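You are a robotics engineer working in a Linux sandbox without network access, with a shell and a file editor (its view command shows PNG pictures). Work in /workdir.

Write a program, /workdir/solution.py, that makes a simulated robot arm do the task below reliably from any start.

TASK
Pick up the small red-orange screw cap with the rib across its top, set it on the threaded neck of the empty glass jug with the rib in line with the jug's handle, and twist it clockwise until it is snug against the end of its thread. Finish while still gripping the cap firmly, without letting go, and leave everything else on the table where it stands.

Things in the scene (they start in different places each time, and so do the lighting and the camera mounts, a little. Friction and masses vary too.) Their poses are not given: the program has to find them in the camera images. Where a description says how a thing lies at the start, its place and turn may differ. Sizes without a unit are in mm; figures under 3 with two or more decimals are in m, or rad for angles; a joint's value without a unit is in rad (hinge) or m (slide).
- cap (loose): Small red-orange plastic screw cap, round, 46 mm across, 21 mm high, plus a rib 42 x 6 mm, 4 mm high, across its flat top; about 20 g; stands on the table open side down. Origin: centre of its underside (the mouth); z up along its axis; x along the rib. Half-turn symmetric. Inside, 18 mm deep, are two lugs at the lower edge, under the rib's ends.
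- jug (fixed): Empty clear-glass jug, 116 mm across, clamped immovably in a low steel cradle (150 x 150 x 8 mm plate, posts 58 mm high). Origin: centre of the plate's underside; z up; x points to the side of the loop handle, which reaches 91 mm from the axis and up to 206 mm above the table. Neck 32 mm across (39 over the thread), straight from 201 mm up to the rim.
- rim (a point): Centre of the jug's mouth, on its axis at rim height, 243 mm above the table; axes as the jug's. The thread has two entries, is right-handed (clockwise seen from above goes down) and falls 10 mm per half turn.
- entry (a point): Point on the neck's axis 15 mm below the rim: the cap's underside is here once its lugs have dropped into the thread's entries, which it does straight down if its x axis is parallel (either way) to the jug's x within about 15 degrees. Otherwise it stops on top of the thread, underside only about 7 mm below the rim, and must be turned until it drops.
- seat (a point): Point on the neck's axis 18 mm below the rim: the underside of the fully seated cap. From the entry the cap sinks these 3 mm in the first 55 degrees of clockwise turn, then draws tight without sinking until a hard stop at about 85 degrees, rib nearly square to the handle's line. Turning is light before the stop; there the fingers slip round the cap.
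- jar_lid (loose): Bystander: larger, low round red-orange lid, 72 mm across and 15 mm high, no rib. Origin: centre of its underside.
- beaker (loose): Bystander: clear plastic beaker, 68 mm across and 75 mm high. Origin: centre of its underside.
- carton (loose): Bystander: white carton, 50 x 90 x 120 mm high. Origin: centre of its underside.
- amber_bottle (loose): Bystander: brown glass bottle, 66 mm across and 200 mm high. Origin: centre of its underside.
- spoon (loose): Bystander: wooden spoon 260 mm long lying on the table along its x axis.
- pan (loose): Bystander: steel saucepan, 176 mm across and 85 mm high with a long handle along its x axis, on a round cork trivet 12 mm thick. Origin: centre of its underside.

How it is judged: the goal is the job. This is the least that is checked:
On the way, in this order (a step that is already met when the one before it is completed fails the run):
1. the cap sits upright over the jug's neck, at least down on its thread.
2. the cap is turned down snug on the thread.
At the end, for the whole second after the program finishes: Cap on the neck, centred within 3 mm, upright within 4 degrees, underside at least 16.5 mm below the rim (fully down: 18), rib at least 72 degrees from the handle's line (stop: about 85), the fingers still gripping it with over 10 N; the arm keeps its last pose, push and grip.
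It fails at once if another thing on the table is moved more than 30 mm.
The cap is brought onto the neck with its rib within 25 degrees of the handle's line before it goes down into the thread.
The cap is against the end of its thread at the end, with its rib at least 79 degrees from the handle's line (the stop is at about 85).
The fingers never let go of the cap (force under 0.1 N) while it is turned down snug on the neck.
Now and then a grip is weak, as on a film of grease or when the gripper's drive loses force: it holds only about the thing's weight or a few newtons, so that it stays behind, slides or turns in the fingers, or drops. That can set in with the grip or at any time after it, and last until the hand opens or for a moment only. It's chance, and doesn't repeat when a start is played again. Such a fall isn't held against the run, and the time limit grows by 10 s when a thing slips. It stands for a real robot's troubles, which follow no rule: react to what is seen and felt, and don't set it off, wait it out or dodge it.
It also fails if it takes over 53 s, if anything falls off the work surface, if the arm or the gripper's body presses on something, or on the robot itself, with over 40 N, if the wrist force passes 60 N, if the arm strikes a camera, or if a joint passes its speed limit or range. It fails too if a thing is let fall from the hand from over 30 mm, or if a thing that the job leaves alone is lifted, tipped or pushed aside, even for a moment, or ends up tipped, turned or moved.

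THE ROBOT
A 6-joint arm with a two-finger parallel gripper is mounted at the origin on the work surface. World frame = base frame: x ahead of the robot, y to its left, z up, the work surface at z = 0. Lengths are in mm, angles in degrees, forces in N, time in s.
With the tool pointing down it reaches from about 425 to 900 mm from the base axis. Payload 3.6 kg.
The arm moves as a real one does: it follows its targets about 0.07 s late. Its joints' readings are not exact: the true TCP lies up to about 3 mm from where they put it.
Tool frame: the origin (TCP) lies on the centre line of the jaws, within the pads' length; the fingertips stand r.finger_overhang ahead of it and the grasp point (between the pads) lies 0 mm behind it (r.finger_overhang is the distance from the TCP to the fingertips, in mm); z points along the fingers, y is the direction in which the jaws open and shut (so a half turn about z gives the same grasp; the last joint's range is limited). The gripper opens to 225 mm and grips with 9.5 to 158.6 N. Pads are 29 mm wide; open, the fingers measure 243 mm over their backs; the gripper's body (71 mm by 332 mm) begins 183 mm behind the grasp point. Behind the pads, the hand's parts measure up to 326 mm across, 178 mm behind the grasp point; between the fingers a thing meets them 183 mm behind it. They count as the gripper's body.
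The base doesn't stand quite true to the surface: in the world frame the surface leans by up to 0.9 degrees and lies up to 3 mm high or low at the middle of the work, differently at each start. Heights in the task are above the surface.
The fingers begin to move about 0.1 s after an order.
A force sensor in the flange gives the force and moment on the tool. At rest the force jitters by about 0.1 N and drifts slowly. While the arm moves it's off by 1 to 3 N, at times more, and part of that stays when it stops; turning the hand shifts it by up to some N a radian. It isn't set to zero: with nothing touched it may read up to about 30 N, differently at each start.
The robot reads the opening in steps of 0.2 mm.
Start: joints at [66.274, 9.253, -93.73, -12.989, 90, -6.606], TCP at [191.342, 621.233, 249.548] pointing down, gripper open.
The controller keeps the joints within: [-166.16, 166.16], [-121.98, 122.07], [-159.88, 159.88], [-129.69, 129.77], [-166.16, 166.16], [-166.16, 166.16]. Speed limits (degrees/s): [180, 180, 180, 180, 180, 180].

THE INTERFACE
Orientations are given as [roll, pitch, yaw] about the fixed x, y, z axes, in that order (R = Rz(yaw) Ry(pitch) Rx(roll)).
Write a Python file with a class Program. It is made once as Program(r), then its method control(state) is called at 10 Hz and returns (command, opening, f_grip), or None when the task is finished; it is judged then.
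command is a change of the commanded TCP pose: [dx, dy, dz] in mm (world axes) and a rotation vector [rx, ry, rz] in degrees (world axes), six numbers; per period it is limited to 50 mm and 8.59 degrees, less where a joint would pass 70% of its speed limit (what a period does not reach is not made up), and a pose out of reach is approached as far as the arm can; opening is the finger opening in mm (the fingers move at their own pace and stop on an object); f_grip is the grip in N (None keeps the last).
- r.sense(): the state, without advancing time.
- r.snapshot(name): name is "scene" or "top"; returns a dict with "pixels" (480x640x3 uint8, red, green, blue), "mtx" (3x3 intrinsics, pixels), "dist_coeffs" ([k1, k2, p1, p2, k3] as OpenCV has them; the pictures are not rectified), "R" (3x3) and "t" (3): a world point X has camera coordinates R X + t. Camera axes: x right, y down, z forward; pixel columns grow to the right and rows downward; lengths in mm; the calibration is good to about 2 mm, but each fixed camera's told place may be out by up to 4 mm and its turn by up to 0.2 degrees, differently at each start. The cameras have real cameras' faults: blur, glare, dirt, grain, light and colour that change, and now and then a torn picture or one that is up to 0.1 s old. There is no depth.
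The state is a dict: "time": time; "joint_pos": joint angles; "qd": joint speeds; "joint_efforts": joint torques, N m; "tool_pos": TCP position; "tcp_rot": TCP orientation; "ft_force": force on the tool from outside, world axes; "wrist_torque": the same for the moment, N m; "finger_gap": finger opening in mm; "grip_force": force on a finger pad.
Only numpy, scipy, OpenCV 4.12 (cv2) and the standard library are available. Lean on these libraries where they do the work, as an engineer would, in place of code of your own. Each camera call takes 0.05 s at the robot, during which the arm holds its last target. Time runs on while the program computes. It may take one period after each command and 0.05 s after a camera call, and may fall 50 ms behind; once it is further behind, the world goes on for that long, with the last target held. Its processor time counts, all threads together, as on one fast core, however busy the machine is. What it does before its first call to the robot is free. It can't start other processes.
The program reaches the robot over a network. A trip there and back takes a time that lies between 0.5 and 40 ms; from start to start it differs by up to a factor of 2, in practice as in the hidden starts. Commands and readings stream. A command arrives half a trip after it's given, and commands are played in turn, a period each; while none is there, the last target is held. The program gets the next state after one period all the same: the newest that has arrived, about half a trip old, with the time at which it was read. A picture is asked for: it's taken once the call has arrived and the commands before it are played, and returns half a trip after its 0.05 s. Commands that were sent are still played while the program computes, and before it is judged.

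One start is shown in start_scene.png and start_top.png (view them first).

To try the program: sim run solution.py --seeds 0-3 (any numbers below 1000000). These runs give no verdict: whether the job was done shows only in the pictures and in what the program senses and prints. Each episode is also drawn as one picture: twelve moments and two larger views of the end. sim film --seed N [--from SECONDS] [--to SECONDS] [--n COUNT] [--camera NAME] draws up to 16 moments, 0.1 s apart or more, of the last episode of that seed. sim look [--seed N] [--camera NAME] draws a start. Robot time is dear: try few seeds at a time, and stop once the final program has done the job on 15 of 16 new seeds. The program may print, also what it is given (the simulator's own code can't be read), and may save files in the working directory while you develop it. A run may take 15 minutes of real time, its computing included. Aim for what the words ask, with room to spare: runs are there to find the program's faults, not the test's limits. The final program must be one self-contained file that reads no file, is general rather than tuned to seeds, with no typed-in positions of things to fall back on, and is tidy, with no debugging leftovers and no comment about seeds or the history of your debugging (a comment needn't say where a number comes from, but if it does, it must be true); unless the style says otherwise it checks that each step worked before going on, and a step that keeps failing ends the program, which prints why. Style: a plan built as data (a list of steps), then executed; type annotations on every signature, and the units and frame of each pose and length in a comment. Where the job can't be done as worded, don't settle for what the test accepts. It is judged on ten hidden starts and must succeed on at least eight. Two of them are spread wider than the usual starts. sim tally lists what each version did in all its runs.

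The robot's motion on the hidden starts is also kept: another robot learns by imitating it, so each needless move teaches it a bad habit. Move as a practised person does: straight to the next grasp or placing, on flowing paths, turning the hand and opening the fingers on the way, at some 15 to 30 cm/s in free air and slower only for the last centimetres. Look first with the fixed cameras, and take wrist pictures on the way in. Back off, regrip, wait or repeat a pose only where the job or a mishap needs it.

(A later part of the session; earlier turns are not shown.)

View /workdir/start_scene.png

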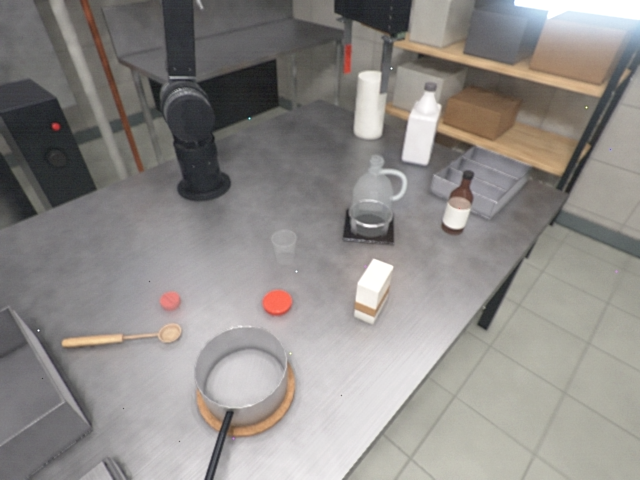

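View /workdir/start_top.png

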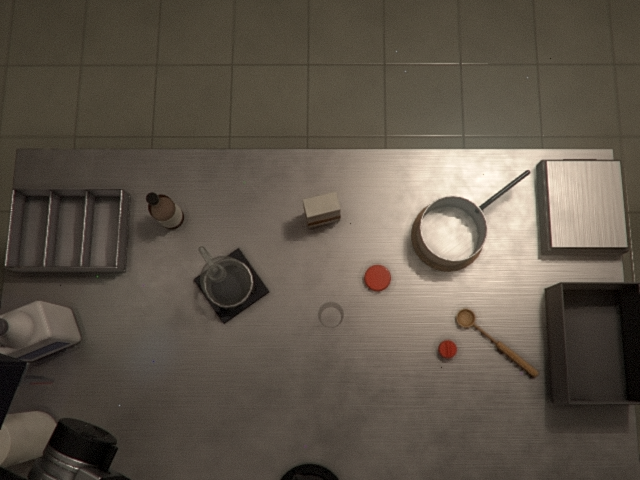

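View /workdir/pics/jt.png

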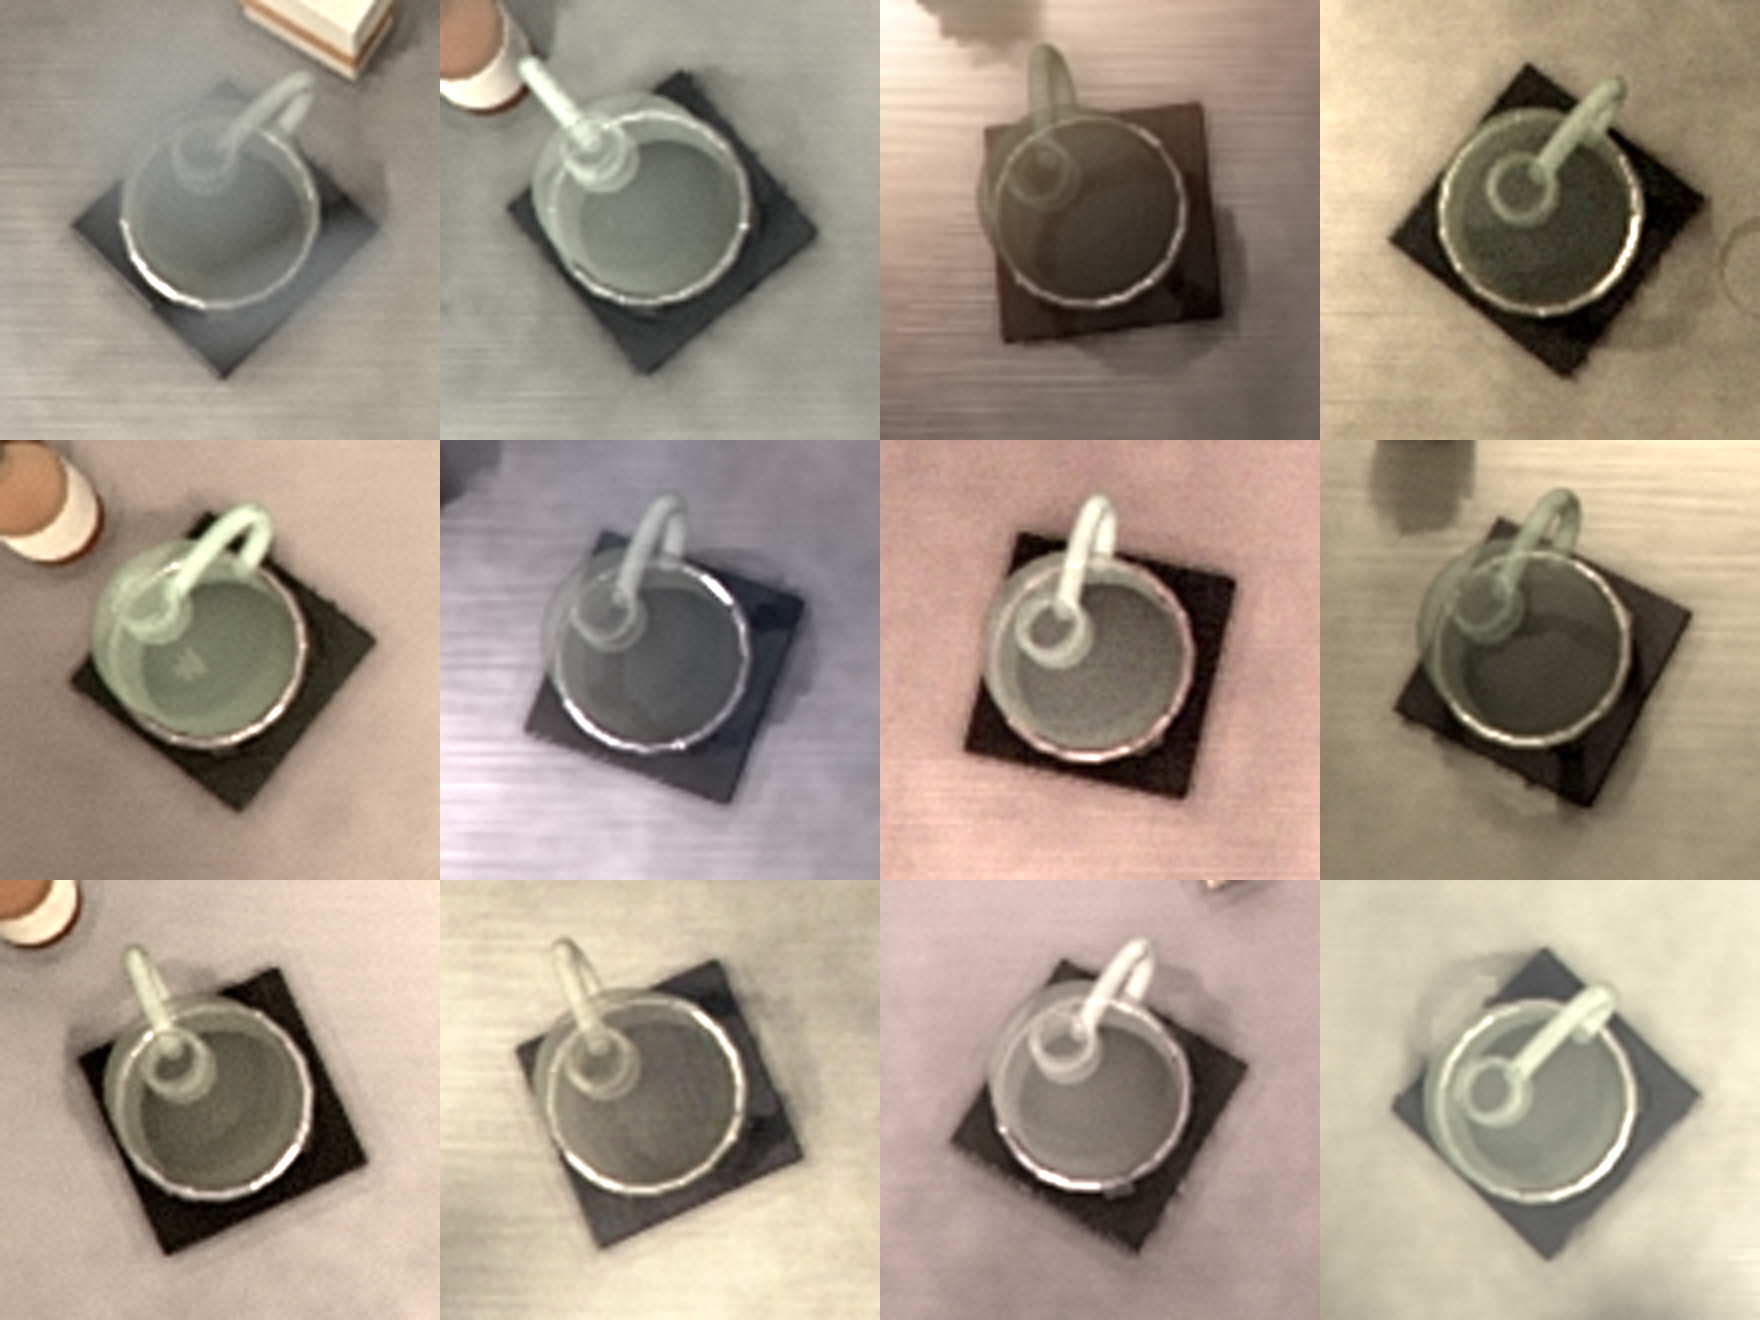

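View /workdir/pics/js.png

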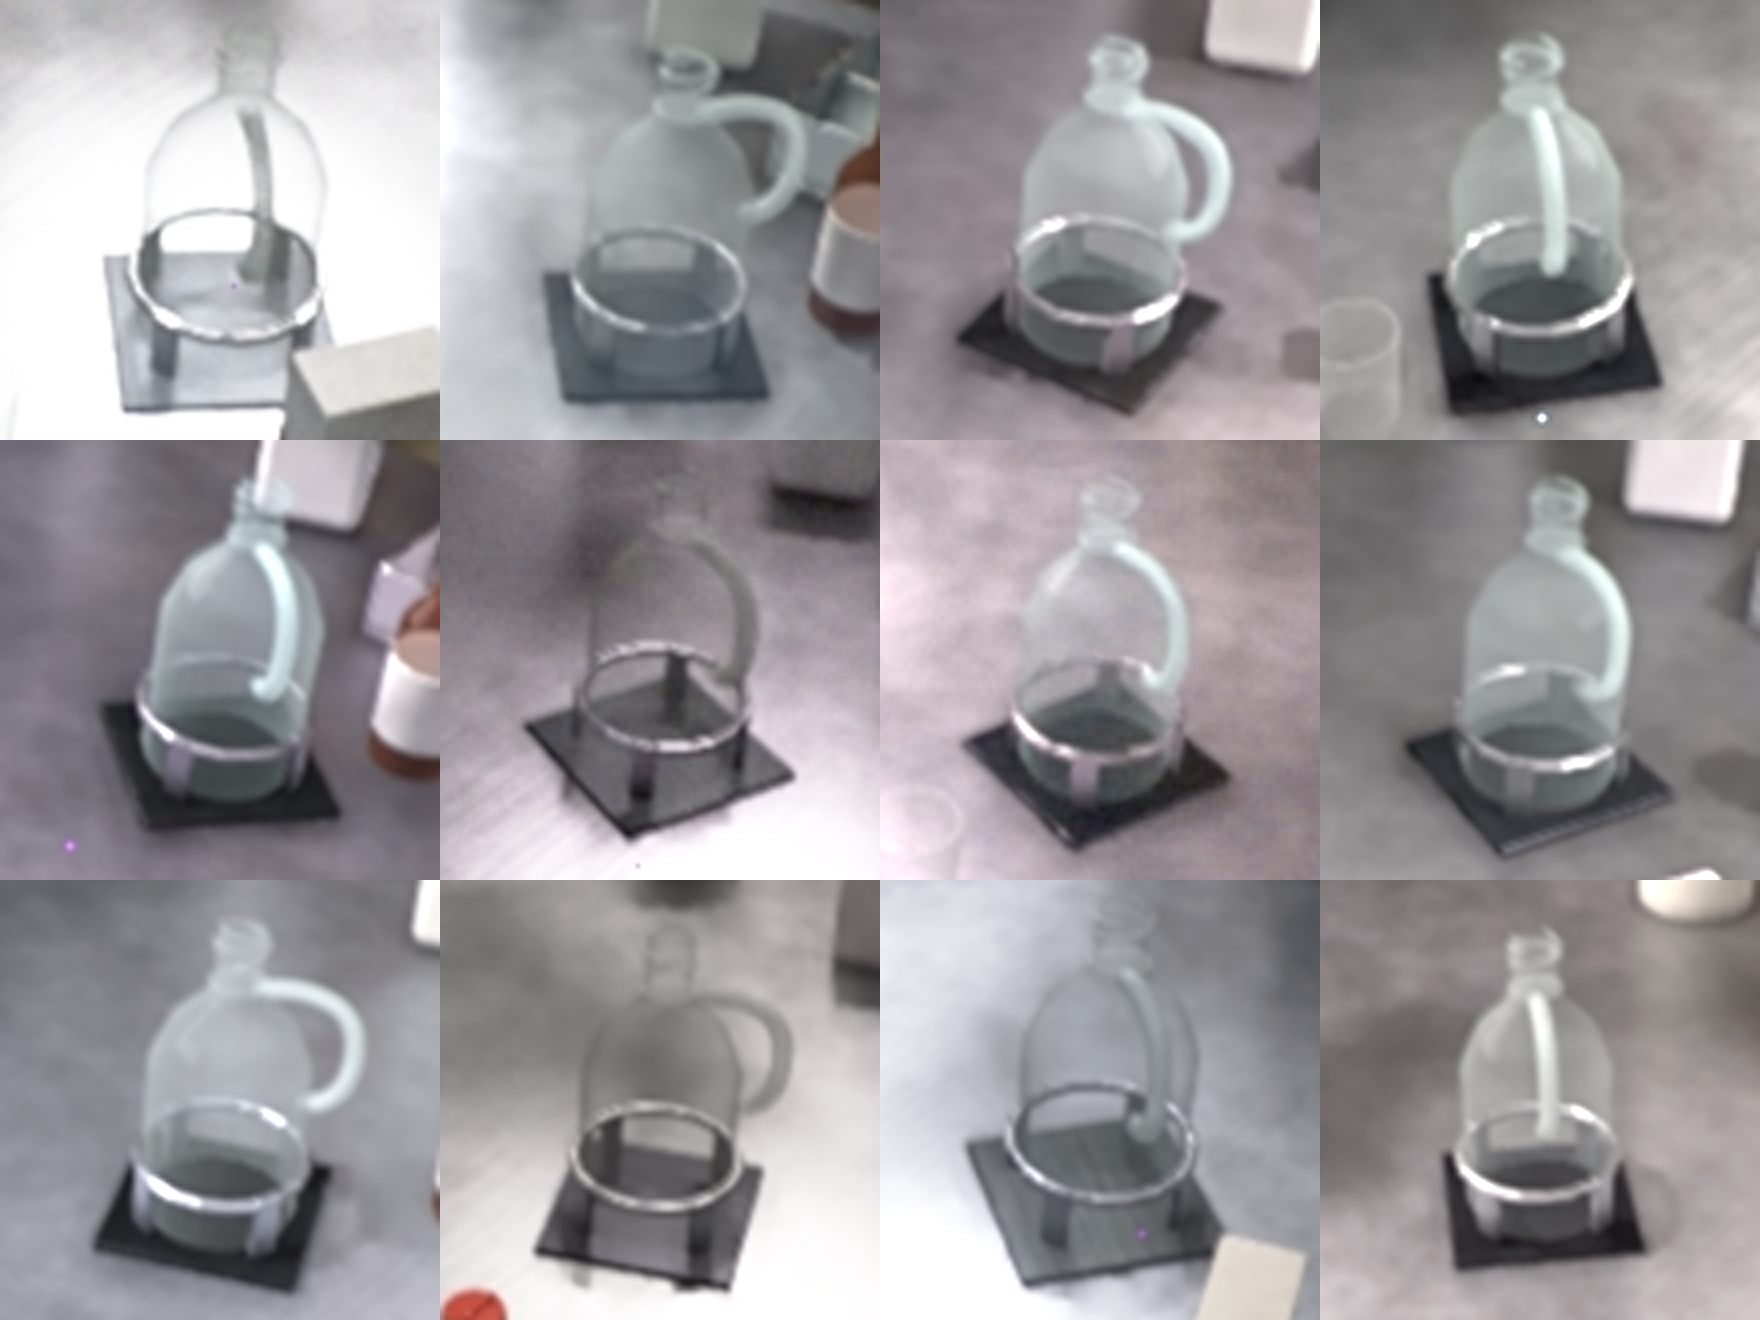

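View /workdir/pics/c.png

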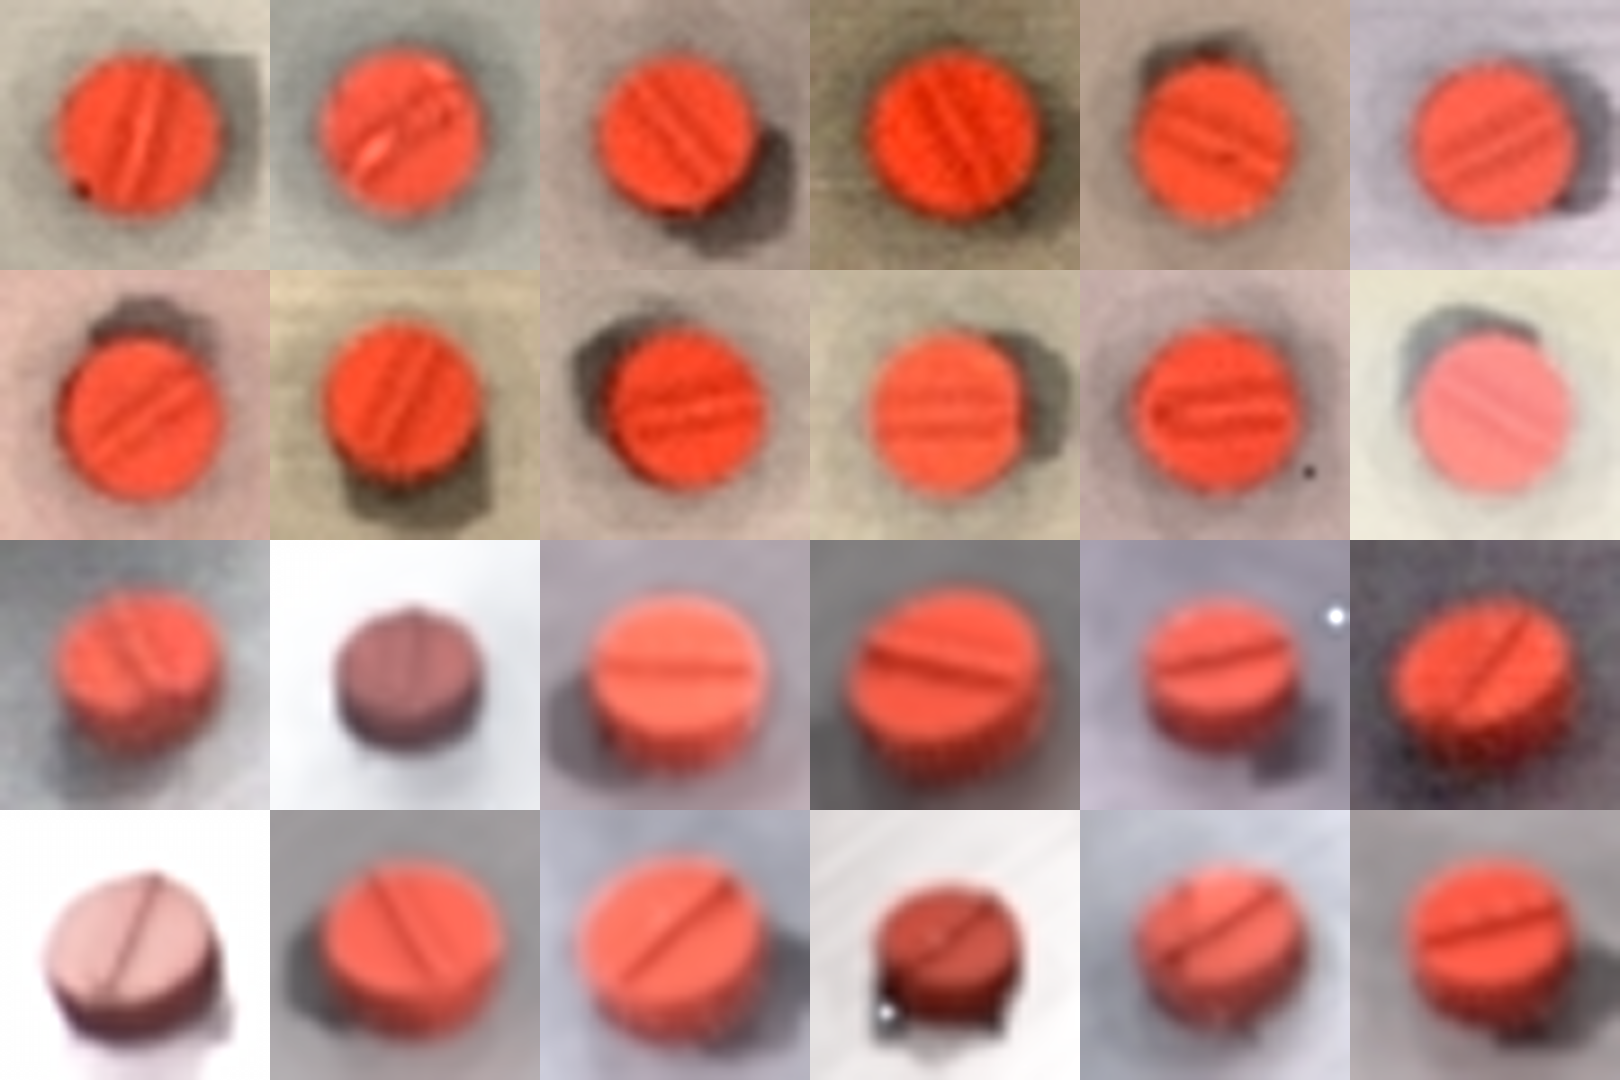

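```bash
cd /workdir; cat > v0.py <<'E'
import pickle, numpy as np, cv2, time
from scipy import optimize, ndimage
class View:
    def __init__(s, shots):
        c=shots[0]; s.K=np.array(c['mtx'],float); s.d=np.array(c['dist_coeffs'],float); s.R=np.array(c['R']); s.t=np.array(c['t'],float)
        s.im=np.mean([x['pixels'] for x in shots],0).astype(np.float32); s.C=-s.R.T@s.t
        s.g=np.log(s.im.mean(2)+10)
    def proj(s,X):
        P=X@s.R.T+s.t; x=P[...,0]/P[...,2]; y=P[...,1]/P[...,2]; r=x*x+y*y; k1,k2,p1,p2,k3=s.d
        f=1+r*(k1+r*(k2+r*k3))
        return np.stack([(x*f+2*p1*x*y+p2*(r+2*x*x))*s.K[0,0]+s.K[0,2],(y*f+p1*(r+2*y*y)+2*p2*x*y)*s.K[1,1]+s.K[1,2]],-1)
    def back(s,uv,z):
        n=cv2.undistortPoints(np.array(uv,float).reshape(1,1,2),s.K,s.d).ravel(); d=s.R.T@[*n,1]; return s.C+d*(z-s.C[2])/d[2]
    def samp(s,img,uv): return ndimage.map_coordinates(img,[uv[...,1],uv[...,0]],order=1,mode='nearest')
def Rz(a): c,s=np.cos(a),np.sin(a); return np.array([[c,-s,0],[s,c,0],[0,0,1]])
def plate(v,p):
    tot=0
    u=np.r_[np.linspace(-72,-35,14),np.linspace(35,72,14)]
    for k in range(4):
        R=Rz(p[2]+k*np.pi/2); c=np.array([p[0],p[1],0])
        z=0 if (v.C-c)@R[:,0]>75 else 8
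        P=np.stack([np.full_like(u,75),u,np.full_like(u,z)],-1)@R.T+c
        uv=v.proj(P); t=uv[-1]-uv[0]; n=np.array([t[1],-t[0]])/np.hypot(*t)
        if n@(v.proj(P[0]+R[:,0])-uv[0])<0:n=-n
        e=v.samp(v.gs,uv+n*.8)-v.samp(v.gs,uv-n*.8)
        tot+=np.mean(np.sign(e)*np.sqrt(np.abs(e)+.01)-.1*np.sign(e))
    return tot/4
def ring(v,c,r,z):
    a=np.linspace(0,2*np.pi,90,endpoint=False)
    uv=v.proj(np.stack([c[0]+r*np.cos(a),c[1]+r*np.sin(a),a*0+z],-1)); t=np.roll(uv,-1,0)-np.roll(uv,1,0); n=t[:,::-1]*[1,-1]/np.hypot(*t.T)[:,None]
    m=v.samp(v.gs,uv); e=np.minimum(m-v.samp(v.gs,uv+2*n),m-v.samp(v.gs,uv-2*n))
    return np.mean(np.tanh(e*3))
if __name__=='__main__':
  D=[pickle.load(open(f'data/g{k}.pkl','rb')) for k in range(12)]
  jt=[(291,245),(200,258),(225,272),(299,322),(202,276),(223,275),(240,320),(228,282),(240,290),(236,304),(283,270),(241,338)]
  out=[];T=[];S=[]
  for d,j in zip(D,jt):
    vt,vs=View(d['top']),View(d['scene'])
    for v in(vt,vs): v.gs=cv2.GaussianBlur(v.g,(0,0),.7)
    c=vt.back(j,8)
    b=max(([c[0]+dx,c[1]+dy,a] for dx in(-6,0,6) for dy in(-6,0,6) for a in np.radians(np.arange(-45,45,5))),key=lambda p:plate(vt,p))
    f=lambda v,b:optimize.minimize(lambda p:-plate(v,p),b,method='Nelder-Mead',options=dict(initial_simplex=np.vstack([b,b+np.diag([2,2,.03])]),xatol=.01))
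    pt=f(vt,np.array(b))
    b=max((pt.x+[dx,dy,0] for dx in range(-15,16,3) for dy in range(-15,16,3)),key=lambda p:plate(vs,p)); ps=f(vs,b)
    s=''
    for v,p in((vt,pt.x),(vs,ps.x)):
        b=np.array([p[0],p[1],62.]); 
        q=optimize.minimize(lambda q:-ring(v,q,q[2],56),b,method='Nelder-Mead',options=dict(initial_simplex=np.vstack([b,b+np.diag([2,2,1])])))
        dd=(v.C-[p[0],p[1],56]); h=np.hypot(*dd[:2]); o=q.x[:2]-p[:2]
        s+=f' | ring r {q.x[2]:.1f} off {o.round(1)} z {56-(o@dd[:2]/h)*dd[2]/h:.1f} sc {-q.fun:.2f}'
    print(pt.x[:2].round(1),np.degrees(pt.x[2]).round(1),round(-pt.fun,2),(ps.x-pt.x)[:2].round(1),np.degrees(ps.x[2]-pt.x[2]).round(1),round(-ps.fun,2),s)
    out.append((pt.x,ps.x))
    g=np.arange(-50,50,.25); X,Y=np.meshgrid(g,g)
    uv=vt.proj(np.stack([pt.x[0]-Y,pt.x[1]-X,X*0+235],-1)).astype(np.float32)
    im=cv2.remap(vt.im,uv[...,0],uv[...,1],cv2.INTER_CUBIC)[:,:,::-1]; im=cv2.normalize(im,None,0,255,cv2.NORM_MINMAX).astype(np.uint8)
    cv2.circle(im,(200,200),2,(0,0,255),-1);cv2.circle(im,(200,200),78,(0,0,255),1); T.append(im)
    X,Z=np.meshgrid(np.arange(-110,110,.55),np.arange(270,50,-.55))
    uv=vs.proj(np.stack([X,X*0,Z],-1)@Rz(ps.x[2]).T+[ps.x[0],ps.x[1],0]).astype(np.float32)
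    im=cv2.remap(vs.im,uv[...,0],uv[...,1],cv2.INTER_CUBIC)[:,:,::-1]; im=cv2.normalize(im,None,0,255,cv2.NORM_MINMAX).astype(np.uint8)
    for z in range(100,251,50): cv2.line(im,(0,int((270-z)/.55)),(400,int((270-z)/.55)),(0,0,255))
    for x in (0,50,100): cv2.line(im,(int((110+x)/.55),0),(int((110+x)/.55),400),(0,0,255))
    S.append(im)
  def sheet(l,w): return np.vstack([np.hstack(l[i:i+w]) for i in range(0,len(l),w)])
  cv2.imwrite('pics/a.png',sheet(T,4));cv2.imwrite('pics/b.png',sheet(S,4))
E
python3 v0.py
```

View /workdir/pics/a.png

View /workdir/pics/b.png

```text
[658.3  36.2] -44.7 0.33 [-5.5  9.3] 0.9 0.23  | ring r 61.6 off [-1.8  1.2] z 50.1 sc 0.38 | ring r 65.7 off [-3.2  3.9] z 60.5 sc 0.11
[627.  268.6] 41.2 0.45 [ 5.5 -7.8] -0.0 0.36  | ring r 61.5 off [-0.2  0.7] z 57.4 sc 0.35 | ring r 62.2 off [-0.4  1.3] z 57.0 sc 0.25
[559.3 212. ] 7.9 0.56 [3.  0.3] -0.0 0.38  | ring r 61.9 off [0.6 0.9] z 60.5 sc 0.51 | ring r 61.2 off [-0.3 -0.3] z 55.9 sc 0.27
[449.1  39.3] -37.4 0.74 [-6.9  1.1] 1.4 0.42  | ring r 61.3 off [0.8 1. ] z 66.6 sc 0.65 | ring r 62.4 off [1.7 1.7] z 56.0 sc 0.38
[606.5 271.4] -38.5 0.55 [-4.3  3.6] -0.5 0.39  | ring r 61.3 off [-0.5 -0.4] z 53.6 sc 0.25 | ring r 61.2 off [-0.5 -0.6] z 55.8 sc 0.19
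[573.2 211.8] -19.7 0.49 [-4.2  1.5] 0.8 0.56  | ring r 61.7 off [-0.5  0.5] z 56.1 sc 0.54 | ring r 63.7 off [-0.9  3.5] z 58.5 sc 0.16
[472.5 158.1] -11.2 0.72 [-7.8  3.5] -0.7 0.47  | ring r 61.4 off [-0.8  0.2] z 54.1 sc 0.40 | ring r 60.4 off [ 2.8 -2.4] z 53.4 sc 0.14
[561.6 224.9] -24.9 0.62 [-1.   6.3] 0.1 0.36  | ring r 61.9 off [ 1.4 -0.5] z 58.0 sc 0.61 | ring r 63.0 off [-0.5  2.7] z 57.8 sc 0.17
[526.5 176.7] 26.5 0.78 [ 8.1 -0.3] -0.6 0.39  | ring r 61.3 off [-0.5 -0.9] z 50.6 sc 0.62 | ring r 61.7 off [-0.6 -4.7] z 53.4 sc 0.29
[512.7 199.2] 25.5 0.58 [-6.6  1.2] -0.7 0.5  | ring r 61.5 off [0.1 1.2] z 61.2 sc 0.63 | ring r 63.4 off [-0.9  2.2] z 57.7 sc 0.38
[600.1  93.8] -32.3 0.53 [3.4 2.2] 0.0 0.36  | ring r 61.3 off [-0.9  0.3] z 52.7 sc 0.37 | ring r 63.8 off [-2.6  3.1] z 59.3 sc 0.21
[384.4 189.3] -43.0 0.45 [ 5.8 -9.2] -0.8 0.4  | ring r 61.1 off [-1.4 -1.3] z 45.3 sc 0.51 | ring r 61.2 off [ 0.8 -2.8] z 54.1 sc 0.38
```

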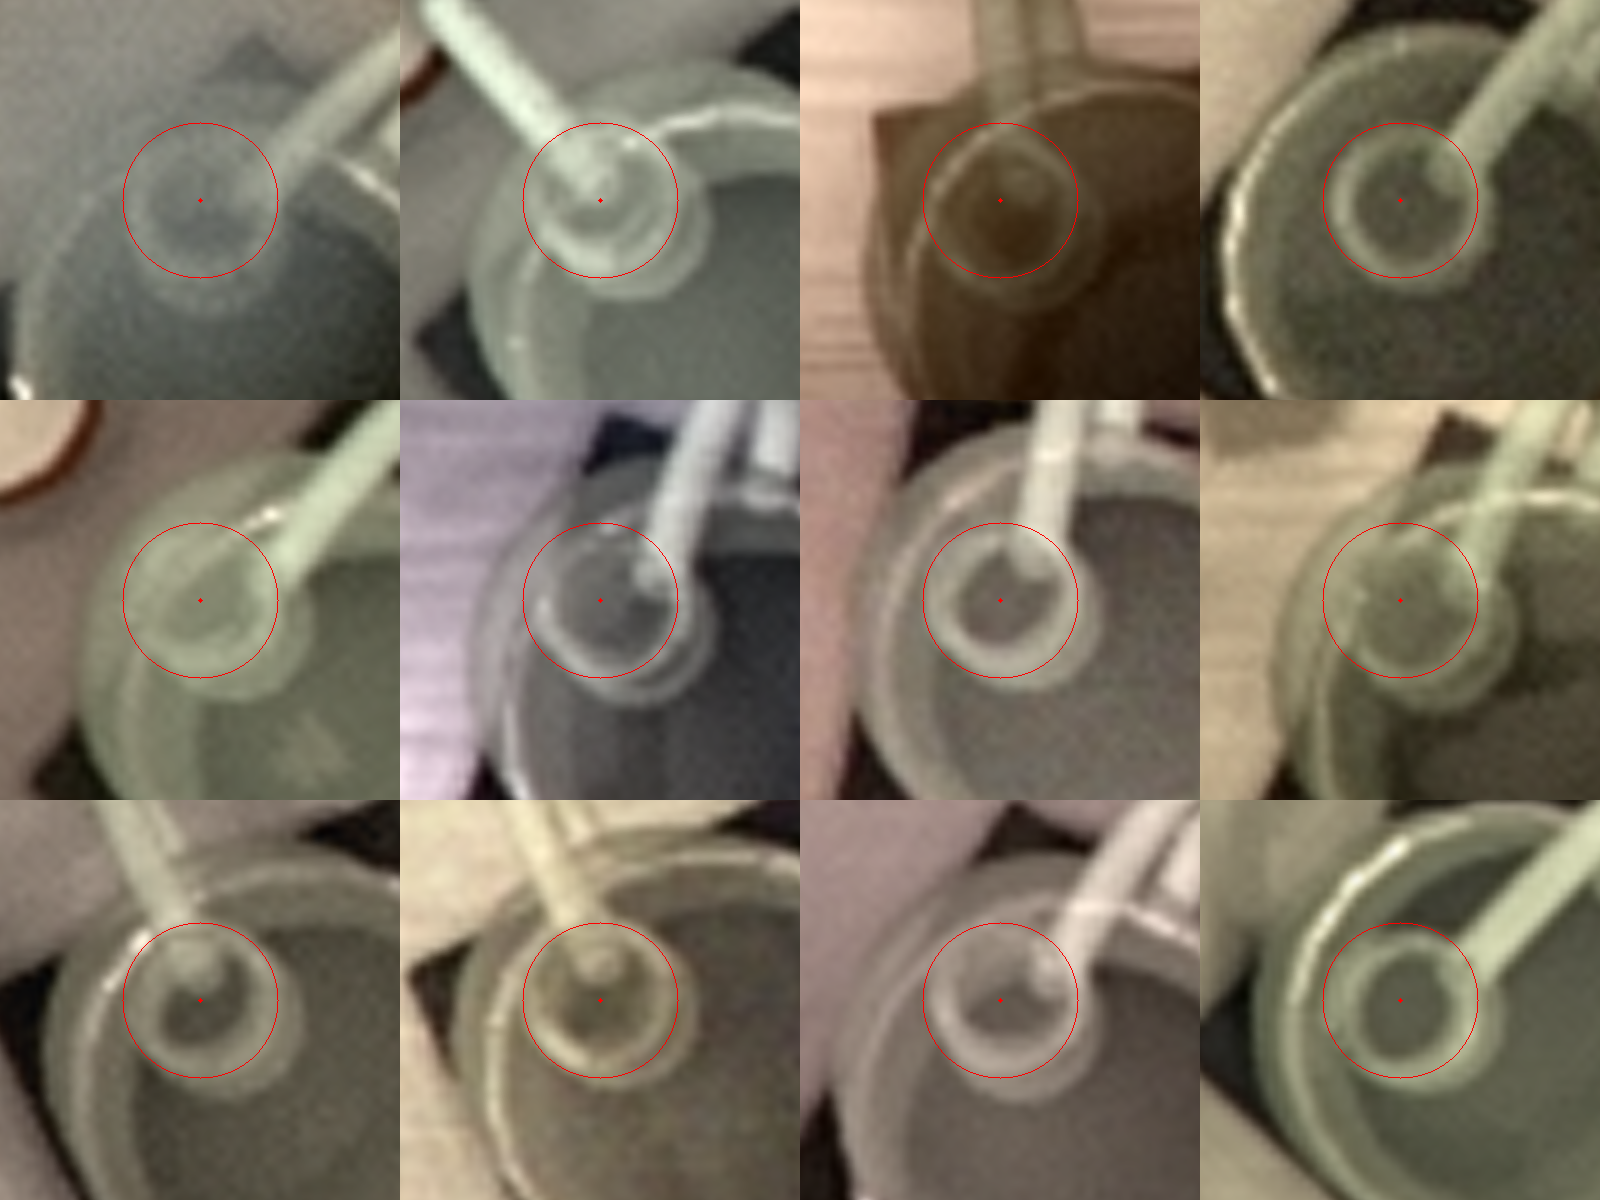

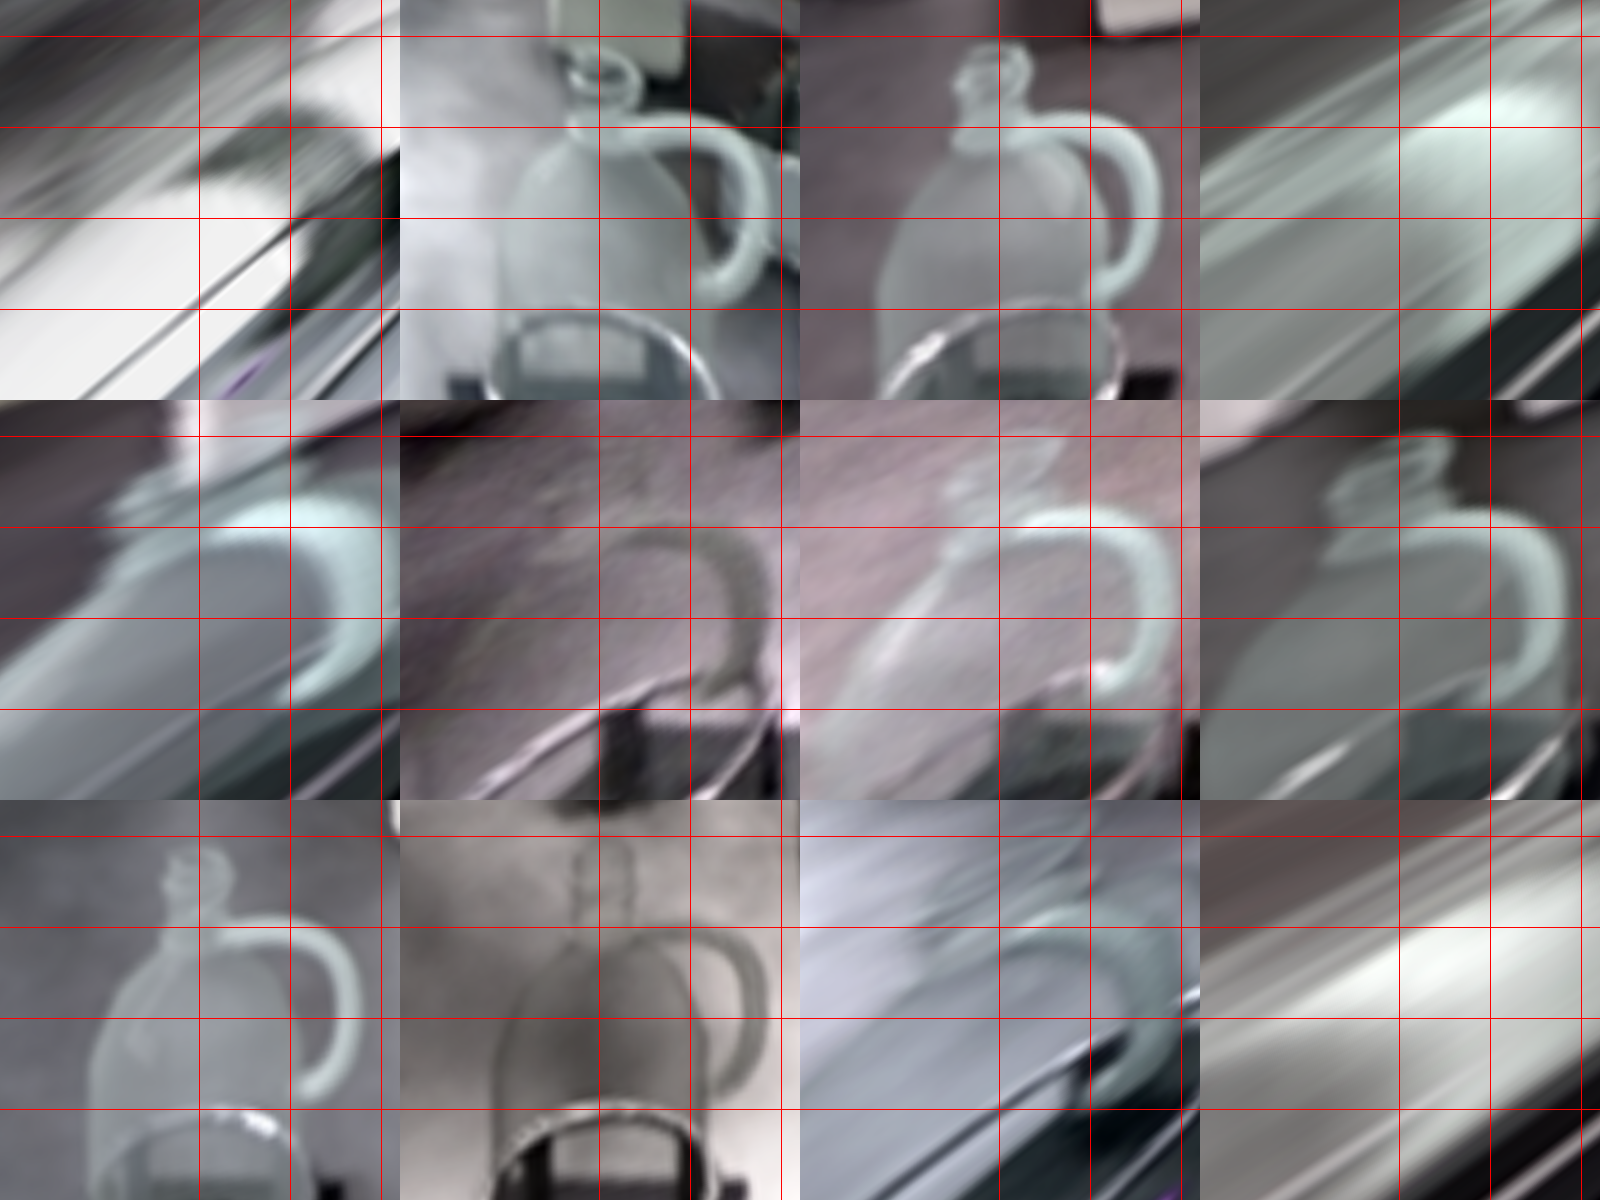

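```bash
cd /workdir; cat > p_head.py <<'E'
"""Screw the ribbed cap onto the glass jug.

Units: mm, N, N mm, s and rad, unless a name or comment says otherwise.
Frame: the world (robot base) frame, z up, unless a comment says otherwise.
Pixels are (column, row). "Yaw" is a turn about world z, anticlockwise from above.
"""
from __future__ import annotations

from collections import deque
from dataclasses import dataclass
from typing import Any, Callable, Generator

import cv2
import numpy as np
from scipy import ndimage, optimize
from scipy.spatial.transform import Rotation

Array = np.ndarray
State = dict[str, Any]
Command = tuple[list[float], float, float]  # pose change (mm, degrees), opening (mm), grip (N)
Motion = Generator[Command, None, Any]

# The things, mm, each in its own frame (z up from its underside).
CAP_RADIUS, CAP_HEIGHT, RIB_HEIGHT = 23.0, 21.0, 4.0
LID_RADIUS, LID_HEIGHT = 36.0, 15.0
PLATE_HALF, PLATE_HEIGHT = 75.0, 8.0
RING_RADIUS, RING_HEIGHT = 61.5, 56.0  # the cradle's steel hoop, measured in pictures
RIM_HEIGHT = 243.0
HANDLE_XZ = np.array([(28, 198), (42, 200), (58, 197), (72, 188), (81, 173), (85, 155),
                      (83, 135), (76, 120)], float)  # centre line, measured in pictures
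HANDLE_TUBE_RADIUS = 6.5

E
cat > p_vis.py <<'E'

class Failure(Exception):
    """A step did not work; the message says why."""


def rot_z(yaw: float) -> Array:
    """3x3 matrix of a yaw (rad)."""
    return Rotation.from_euler("z", yaw).as_matrix()


def wrap(angle: Any, period: float) -> Any:
    """The angle (rad) brought into -period/2 .. period/2."""
    return (angle + period / 2) % period - period / 2


def circle(radius: float, z: float, count: int) -> Array:
    """Points (mm) of a level circle about the z axis."""
    a = np.linspace(0, 2 * np.pi, count, endpoint=False)
    return np.stack([radius * np.cos(a), radius * np.sin(a), np.full(count, z)], -1)


def sample(image: Array, pixels: Array) -> Array:
    """Image values at fractional pixels (... x 2)."""
    flat = pixels.reshape(-1, pixels.shape[-2], 2).astype(np.float32)
    values = cv2.remap(image, flat, None, cv2.INTER_LINEAR, borderMode=cv2.BORDER_REPLICATE)
    return values.reshape(pixels.shape[:-1] + image.shape[2:])


def best_shift(score: Callable[[Array], Array], reach: float) -> tuple[Array, float]:
    """The picture shift (px, up to about `reach`) with the highest score, and that score."""
    shift = np.zeros(2)
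    for half, step in ((reach, 1.0), (1.0, 0.25), (0.25, 0.0625)):
        ticks = np.arange(-half, half + step / 2, step)
        shifts = shift + np.stack(np.meshgrid(ticks, ticks), -1).reshape(-1, 2)
        scores = score(shifts[:, None, :])
        shift = shifts[np.argmax(scores)]
    return shift, float(scores.max())


class View:
    """One camera's picture (several shots merged) with its calibration."""

    def __init__(self, shots: list[dict[str, Any]]) -> None:
        self.mtx, self.dist, self.rot, self.trans = (
            np.array(shots[0][key], float) for key in ("mtx", "dist_coeffs", "R", "t"))
        self.eye = -self.rot.T @ self.trans  # mm, world
        frames = [shot["pixels"] for shot in shots]
        if len(frames) == 3:  # a median, which drops a torn picture
            a, b, c = frames
            frames = [np.maximum(np.minimum(a, b), np.minimum(np.maximum(a, b), c))]
        self.rgb = cv2.GaussianBlur(frames[-1].astype(np.float32), (0, 0), 0.6)
        red, green, blue = cv2.split(self.rgb)
        self.grey = cv2.log((red + green + blue) / 3 + 10)
        self.redness = (red - green - np.abs(green - blue)) / (red + 20)

    def project(self, points: Array) -> Array:
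        """Pixels of world points (... x 3, mm)."""
        cam = points @ self.rot.T + self.trans
        x, y = cam[..., 0] / cam[..., 2], cam[..., 1] / cam[..., 2]
        k1, k2, p1, p2, k3 = self.dist
        r2 = x * x + y * y
        radial = 1 + r2 * (k1 + r2 * (k2 + r2 * k3))
        u = x * radial + 2 * p1 * x * y + p2 * (r2 + 2 * x * x)
        v = y * radial + 2 * p2 * x * y + p1 * (r2 + 2 * y * y)
        return np.stack([u, v], -1) * np.diag(self.mtx)[:2] + self.mtx[:2, 2]

    def lift(self, pixel: Array, z: float) -> Array:
        """The world point (mm) at height z (mm) that a pixel shows."""
        xy = cv2.undistortPoints(np.reshape(pixel, (1, 1, 2)).astype(float), self.mtx, self.dist)
        ray = self.rot.T @ np.append(xy, 1.0)
        return self.eye + ray * (z - self.eye[2]) / ray[2]

    def scale(self, point: Array) -> float:
        """Pixels per mm at a world point (mm)."""
        return float(self.mtx[0, 0] / (self.rot @ point + self.trans)[2])

    def outline(self, points: Array, tangents: Array) -> tuple[Array, Array]:
        """Pixels and picture normals (outward for anticlockwise curves) of a world curve (mm)."""
        pixels = self.project(points)
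        along = self.project(points + 0.01 * tangents) - pixels
        along /= np.linalg.norm(along, axis=-1, keepdims=True)
        return pixels, along[..., ::-1] * (-1, 1)


def tangents_of(round_points: Array) -> Array:
    """Anticlockwise tangents of points (mm) on a circle about the z axis."""
    return np.cross((0, 0, 1), round_points)


def fit_disc(view: View, base: Array, radius: float, height: float,
             reach: float) -> tuple[Array, float]:
    """Pixel of an upright red disc's underside centre, sought within `reach` px of `base`
    (mm, world), and the contrast of its outline. Radius and height are in mm."""
    upper, lower = circle(radius, height, 48), circle(radius, 0, 48)
    near = lower @ (view.eye - base) > radius ** 2
    edge = np.where(near[:, None], lower, upper)
    pixels, normals = view.outline(base + edge, tangents_of(edge))

    def score(shifts: Array) -> Array:
        inner, outer = pixels + shifts - 0.8 * normals, pixels + shifts + 0.8 * normals
        step = sample(view.rgb, inner) - sample(view.rgb, outer)
        redder = np.maximum(step[..., 0] - step[..., 1:].mean(-1), 0)
        return np.sqrt(redder + 0.25 * np.abs(step[..., 1]) + 4).mean(-1) - 2

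    shift, contrast = best_shift(score, reach)
    return view.project(base) + shift, contrast


def find_disc(top: View, radius: float, height: float) -> Array | None:
    """Rough place (mm, world) of the red disc of this size (mm) on the table, if one is seen."""
    best, best_red = None, 0.0
    for level in (0.15, 0.3):
        mask = cv2.morphologyEx((top.redness > level).astype(np.uint8), cv2.MORPH_OPEN,
                                np.ones((3, 3), np.uint8))
        count, _, stats, centres = cv2.connectedComponentsWithStats(mask)
        for (left, upper, width, tall, area), centre in zip(stats[1:], centres[1:]):
            place = top.lift(centre, height / 2)
            size = 2 * radius * top.scale(place)
            fits = all(0.8 < side / size < 1.27 for side in (width, tall))
            if fits and area > 0.65 * width * tall and np.hypot(*place[:2]) < MAX_REACH:
                red = float(np.median(top.redness[upper:upper + tall, left:left + width]))
                if red > best_red:
                    best, best_red = place * (1, 1, 0), red
    return best


def rib_scores(view: View, base: Array, yaws: Array) -> Array:
    """For each yaw, the share of the shading on the cap's top that a rib at that yaw explains.
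    `base` is the cap's underside centre (mm, world) as this view has it."""
    along, across = np.meshgrid(np.linspace(-14, 14, 15), np.linspace(-9, 9, 19))
    cos, sin = np.cos(yaws)[:, None, None], np.sin(yaws)[:, None, None]
    x, y = along * cos - across * sin, along * sin + across * cos
    points = base + np.stack([x, y, np.full_like(x, CAP_HEIGHT + RIB_HEIGHT / 2)], -1)
    patch = sample(view.grey, view.project(points))
    patch -= ndimage.uniform_filter1d(patch, 9, axis=1, mode="nearest")
    striped = np.mean(patch.mean(2) ** 2, axis=1)
    return striped / (np.mean(patch ** 2, axis=(1, 2)).max() + 1e-6)


def find_rib(sightings: list[tuple[View, Array]]) -> tuple[float, float]:
    """The rib's yaw (rad, modulo pi) and its score (0..1), from (view, cap underside) pairs."""
    yaws = np.radians(np.arange(-90, 90, 1.5))
    scores = np.mean([rib_scores(view, base, yaws) for view, base in sightings], axis=0)
    scores = ndimage.gaussian_filter1d(scores, 2, mode="wrap")
    return float(yaws[np.argmax(scores)]), float(scores.max())


def cradle_score(view: View, base: Array, yaw: float) -> Callable[[Array], Array]:
    """How well the cradle's plate and hoop, posed at `base` (mm, world) and `yaw`, match the
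    picture, as a function of a picture shift (px)."""
    run = np.concatenate([np.linspace(-72, -30, 8), np.linspace(30, 72, 8)])
    points, tangents = [], []
    for side in range(4):
        out, along, _ = rot_z(yaw + side * np.pi / 2).T
        z = 0.0 if (view.eye - base) @ out > PLATE_HALF else PLATE_HEIGHT
        points.append(base + PLATE_HALF * out + run[:, None] * along + (0, 0, z))
        tangents.append(np.tile(along, (len(run), 1)))
    edge, edge_normal = view.outline(np.vstack(points), np.vstack(tangents))
    hoop = circle(RING_RADIUS, RING_HEIGHT, 48)
    ring, ring_normal = view.outline(base + hoop, tangents_of(hoop))

    def score(shifts: Array) -> Array:
        step = (sample(view.grey, edge + shifts + 0.8 * edge_normal)
                - sample(view.grey, edge + shifts - 0.8 * edge_normal))
        middle = sample(view.grey, ring + shifts)
        ridge = np.minimum(middle - sample(view.grey, ring + shifts + 2 * ring_normal),
                           middle - sample(view.grey, ring + shifts - 2 * ring_normal))
        return np.arcsinh(10 * step).mean(-1) + 0.5 * np.arcsinh(10 * ridge).mean(-1)

    return score


def hoop_candidates(top: View, count: int) -> list[Array]:
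    """Table places (mm, world) under the brightest thin circles of the hoop's size."""
    cell = 2.5  # mm
    xs, ys = np.arange(150, MAX_REACH, cell), np.arange(-650, 650, cell)
    x, y = np.meshgrid(xs, ys, indexing="ij")
    plan = sample(top.grey, top.project(np.stack([x, y, np.full_like(x, RING_HEIGHT)], -1)))
    ridges = np.minimum(cv2.morphologyEx(plan, cv2.MORPH_TOPHAT, np.ones((5, 5), np.uint8)), 0.2)
    ticks = np.arange(-32, 33) * cell
    off_ring = np.hypot(*np.meshgrid(ticks, ticks)) - RING_RADIUS
    narrow, wide = (np.exp(-0.5 * (off_ring / width) ** 2) for width in (2.0, 6.0))
    match = cv2.filter2D(ridges, -1, narrow / narrow.sum() - wide / wide.sum())
    places = []
    for _ in range(count):
        i, j = np.unravel_index(np.argmax(match), match.shape)
        places.append(np.array([xs[i], ys[j], 0.0]))
        match[max(i - 8, 0):i + 9, max(j - 8, 0):j + 9] = -1
    return places


def handle_contrast(view: View, base: Array, yaw: float) -> float:
    """How plainly a handle shows at this yaw of a jug standing at `base` (mm, world)."""
    knots = np.insert(HANDLE_XZ, 1, 0, axis=1) @ rot_z(yaw).T
    line = ndimage.zoom(knots, (4, 1), order=1)
    pixels, normals = view.outline(base + line, np.gradient(line, axis=0))
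    beside = normals * (HANDLE_TUBE_RADIUS * view.scale(base + line[0]) + 1.5)
    shifted = pixels + np.linspace(-1, 1, 3)[:, None, None] * normals
    middle = sample(view.grey, shifted)
    left, right = (middle - sample(view.grey, shifted + sign * beside) for sign in (1, -1))
    brighter, darker = (np.tanh(8 * np.maximum(np.minimum(sign * left, sign * right), 0))
                        for sign in (1, -1))
    return float(max(brighter.mean(-1).max(), darker.mean(-1).max()))


def find_jug(top: View, scene: View) -> tuple[list[Array], float]:
    """The pixel of the jug's origin in each view, and the handle's yaw (rad)."""
    still = np.zeros((1, 1, 2))
    _, base, yaw = max(((cradle_score(top, place, yaw)(still)[0], place, yaw)
                        for place in hoop_candidates(top, 4)
                        for yaw in np.radians(np.arange(0, 90, 4))), key=lambda item: item[0])
    base = top.lift(top.project(base) + best_shift(cradle_score(top, base, yaw), 2)[0], 0)
    yaw = max(yaw + np.radians(np.arange(-3, 3.1, 0.5)),
              key=lambda trial: cradle_score(top, base, trial)(still)[0])
    pixels, contrasts = [], []
    for view, reach in ((top, 1), (scene, 8)):
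        shift, contrast = best_shift(cradle_score(view, base, yaw), reach)
        pixels.append(view.project(base) + shift)
        contrasts.append(contrast)
    if sum(contrasts) < MIN_CRADLE_CONTRAST:
        raise Failure("the jug's cradle is not seen")
    sides = yaw + np.arange(4) * np.pi / 2
    votes = [sum(handle_contrast(view, view.lift(pixel, 0), side)
                 for view, pixel in zip((top, scene), pixels)) for side in sides]
    DBG.update(contrasts=np.round(contrasts,2), votes=np.round(votes,2))
    return pixels, float(wrap(sides[np.argmax(votes)], 2 * np.pi))

MAX_REACH=900.
MIN_CRADLE_CONTRAST=0.8
DBG={}
E
cat > t1.py <<'E'
exec(open('p_head.py').read()+open('p_vis.py').read())
import pickle,time,glob
cv2.setNumThreads(1)
for k in range(12):
    d=pickle.load(open(f'data/g{k}.pkl','rb')); t=time.process_time()
    top,sc=View(d['top'][:3]),View(d['scene'][:3]); t1=time.process_time()
    c=find_disc(top,23,21); l=find_disc(top,36,15)
    pt,a=fit_disc(top,c,23,21,3); ps,b=fit_disc(sc,c,23,21,9)
    lt,_=fit_disc(top,l,36,15,3); ls,_=fit_disc(sc,l,36,15,9)
    ct,cs=top.lift(pt,0),sc.lift(ps,0)
    r=[find_rib(x) for x in([(top,ct)],[(sc,cs)],[(top,ct),(sc,cs)])]; t2=time.process_time()
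    px,yaw=find_jug(top,sc); t3=time.process_time()
    print(k,ct[:2].round(0),(cs-ct)[:2].round(1),(sc.lift(ls,0)-top.lift(lt,0))[:2].round(1),(sc.lift(px[1],0)-top.lift(px[0],0))[:2].round(1),f'{a:.1f} {b:.1f}',[(round(np.degrees(x),1).item(),round(y,2)) for x,y in r],top.lift(px[0],0)[:2].round(1),round(np.degrees(yaw),1),*DBG.values(),np.round([t1-t,t2-t1,t3-t2],2))
E
python3 t1.py
```

```text
0 [ 418. -232.] [-3.8  2.4] [-4.   2.9] [-4.9  9. ] 5.0 4.1 [(-15.0, 0.87), (-13.5, 0.76), (-15.0, 0.81)] [657.  37.] -45.0 [1.8  0.87] [0.02 0.27 0.16 1.1 ] [0.03 0.04 0.11]
1 [483. -48.] [ 4.9 -6.1] [ 5.9 -6.8] [ 5.8 -7.9] 5.4 4.2 [(-52.5, 0.69), (-46.5, 0.77), (-51.0, 0.68)] [626.8 269.1] 41.0 [2.31 1.76] [1.92 0.44 0.08 0.13] [0.02 0.03 0.08]
2 [ 616. -110.] [0.6 2.5] [6.5 0.7] [2.6 0.4] 4.7 5.3 [(40.5, 0.86), (40.5, 0.9), (40.5, 0.88)] [559.7 212.3] 8.0 [2.85 1.86] [1.15 0.09 0.49 0.33] [0.02 0.03 0.11]
3 [ 477. -335.] [-3.3 -0.4] [-5.4  0.3] [-5.8  1.2] 4.4 4.2 [(28.5, 0.82), (27.0, 0.93), (28.5, 0.87)] [449.7  39.8] -37.5 [3.53 1.98] [0.09 0.21 0.19 1.49] [0.02 0.04 0.11]
4 [477. -94.] [-9.1  4.4] [-6.   2.5] [-5.1  4.1] 5.4 4.3 [(64.5, 0.79), (63.0, 0.87), (64.5, 0.83)] [606.4 271. ] -38.5 [2.38 1.77] [0.74 0.12 0.21 1.74] [0.02 0.04 0.13]
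5 [ 358. -327.] [ 2.8 -3.8] [ 0.4 -3.1] [-4.8  2.2] 5.5 3.9 [(-64.5, 0.9), (-64.5, 0.82), (-64.5, 0.86)] [572.7 212. ] -20.0 [2.64 2.22] [0.12 0.23 0.17 1.51] [0.02 0.04 0.11]
6 [ 477. -343.] [-4.5  0.4] [-4.8  1.2] [-7.2  2.3] 5.3 3.8 [(-52.5, 0.86), (-51.0, 0.92), (-52.5, 0.89)] [472.2 158.5] -11.0 [3.07 1.95] [0.08 0.11 0.28 1.22] [0.01 0.04 0.1 ]
7 [ 602. -130.] [-3.   3.7] [-0.4  1.6] [-2.5  7.4] 4.8 5.1 [(-27.0, 0.88), (-25.5, 0.92), (-27.0, 0.9)] [562.3 224.8] -25.0 [3.07 1.64] [0.17 0.17 0.2  1.25] [0.01 0.03 0.11]
8 [ 512. -295.] [5.5 0.8] [ 6.8 -0.2] [ 8.3 -3.7] 4.8 5.3 [(-76.5, 0.87), (-81.0, 0.91), (-79.5, 0.87)] [526.3 176.1] 26.5 [3.5  1.86] [1.81 0.1  0.28 0.1 ] [0.01 0.04 0.11]
9 [501.  11.] [-7.5 -0.3] [-8.8  0.2] [-7.2  1.7] 6.6 5.2 [(-87.0, 0.89), (-85.5, 0.81), (-87.0, 0.85)] [512.7 199.8] 25.5 [3.03 2.29] [1.06 0.17 0.2  0.18] [0.01 0.04 0.12]
10 [ 346. -294.] [2.  1.8] [3.8 1.3] [3.3 2.7] 5.3 4.0 [(-84.0, 0.84), (-87.0, 0.88), (-85.5, 0.85)] [599.6  94.1] -32.0 [2.55 1.63] [0.04 0.13 0.23 0.93] [0.02 0.03 0.1 ]
11 [ 554. -122.] [ 4.6 -6.7] [ 5.9 -7.9] [  7.9 -10.6] 5.4 4.1 [(58.5, 0.86), (58.5, 0.92), (58.5, 0.89)] [383.5 188.2] -43.0 [2.42 2.09] [0.07 0.26 0.21 1.53] [0.02 0.04 0.1 ]
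```

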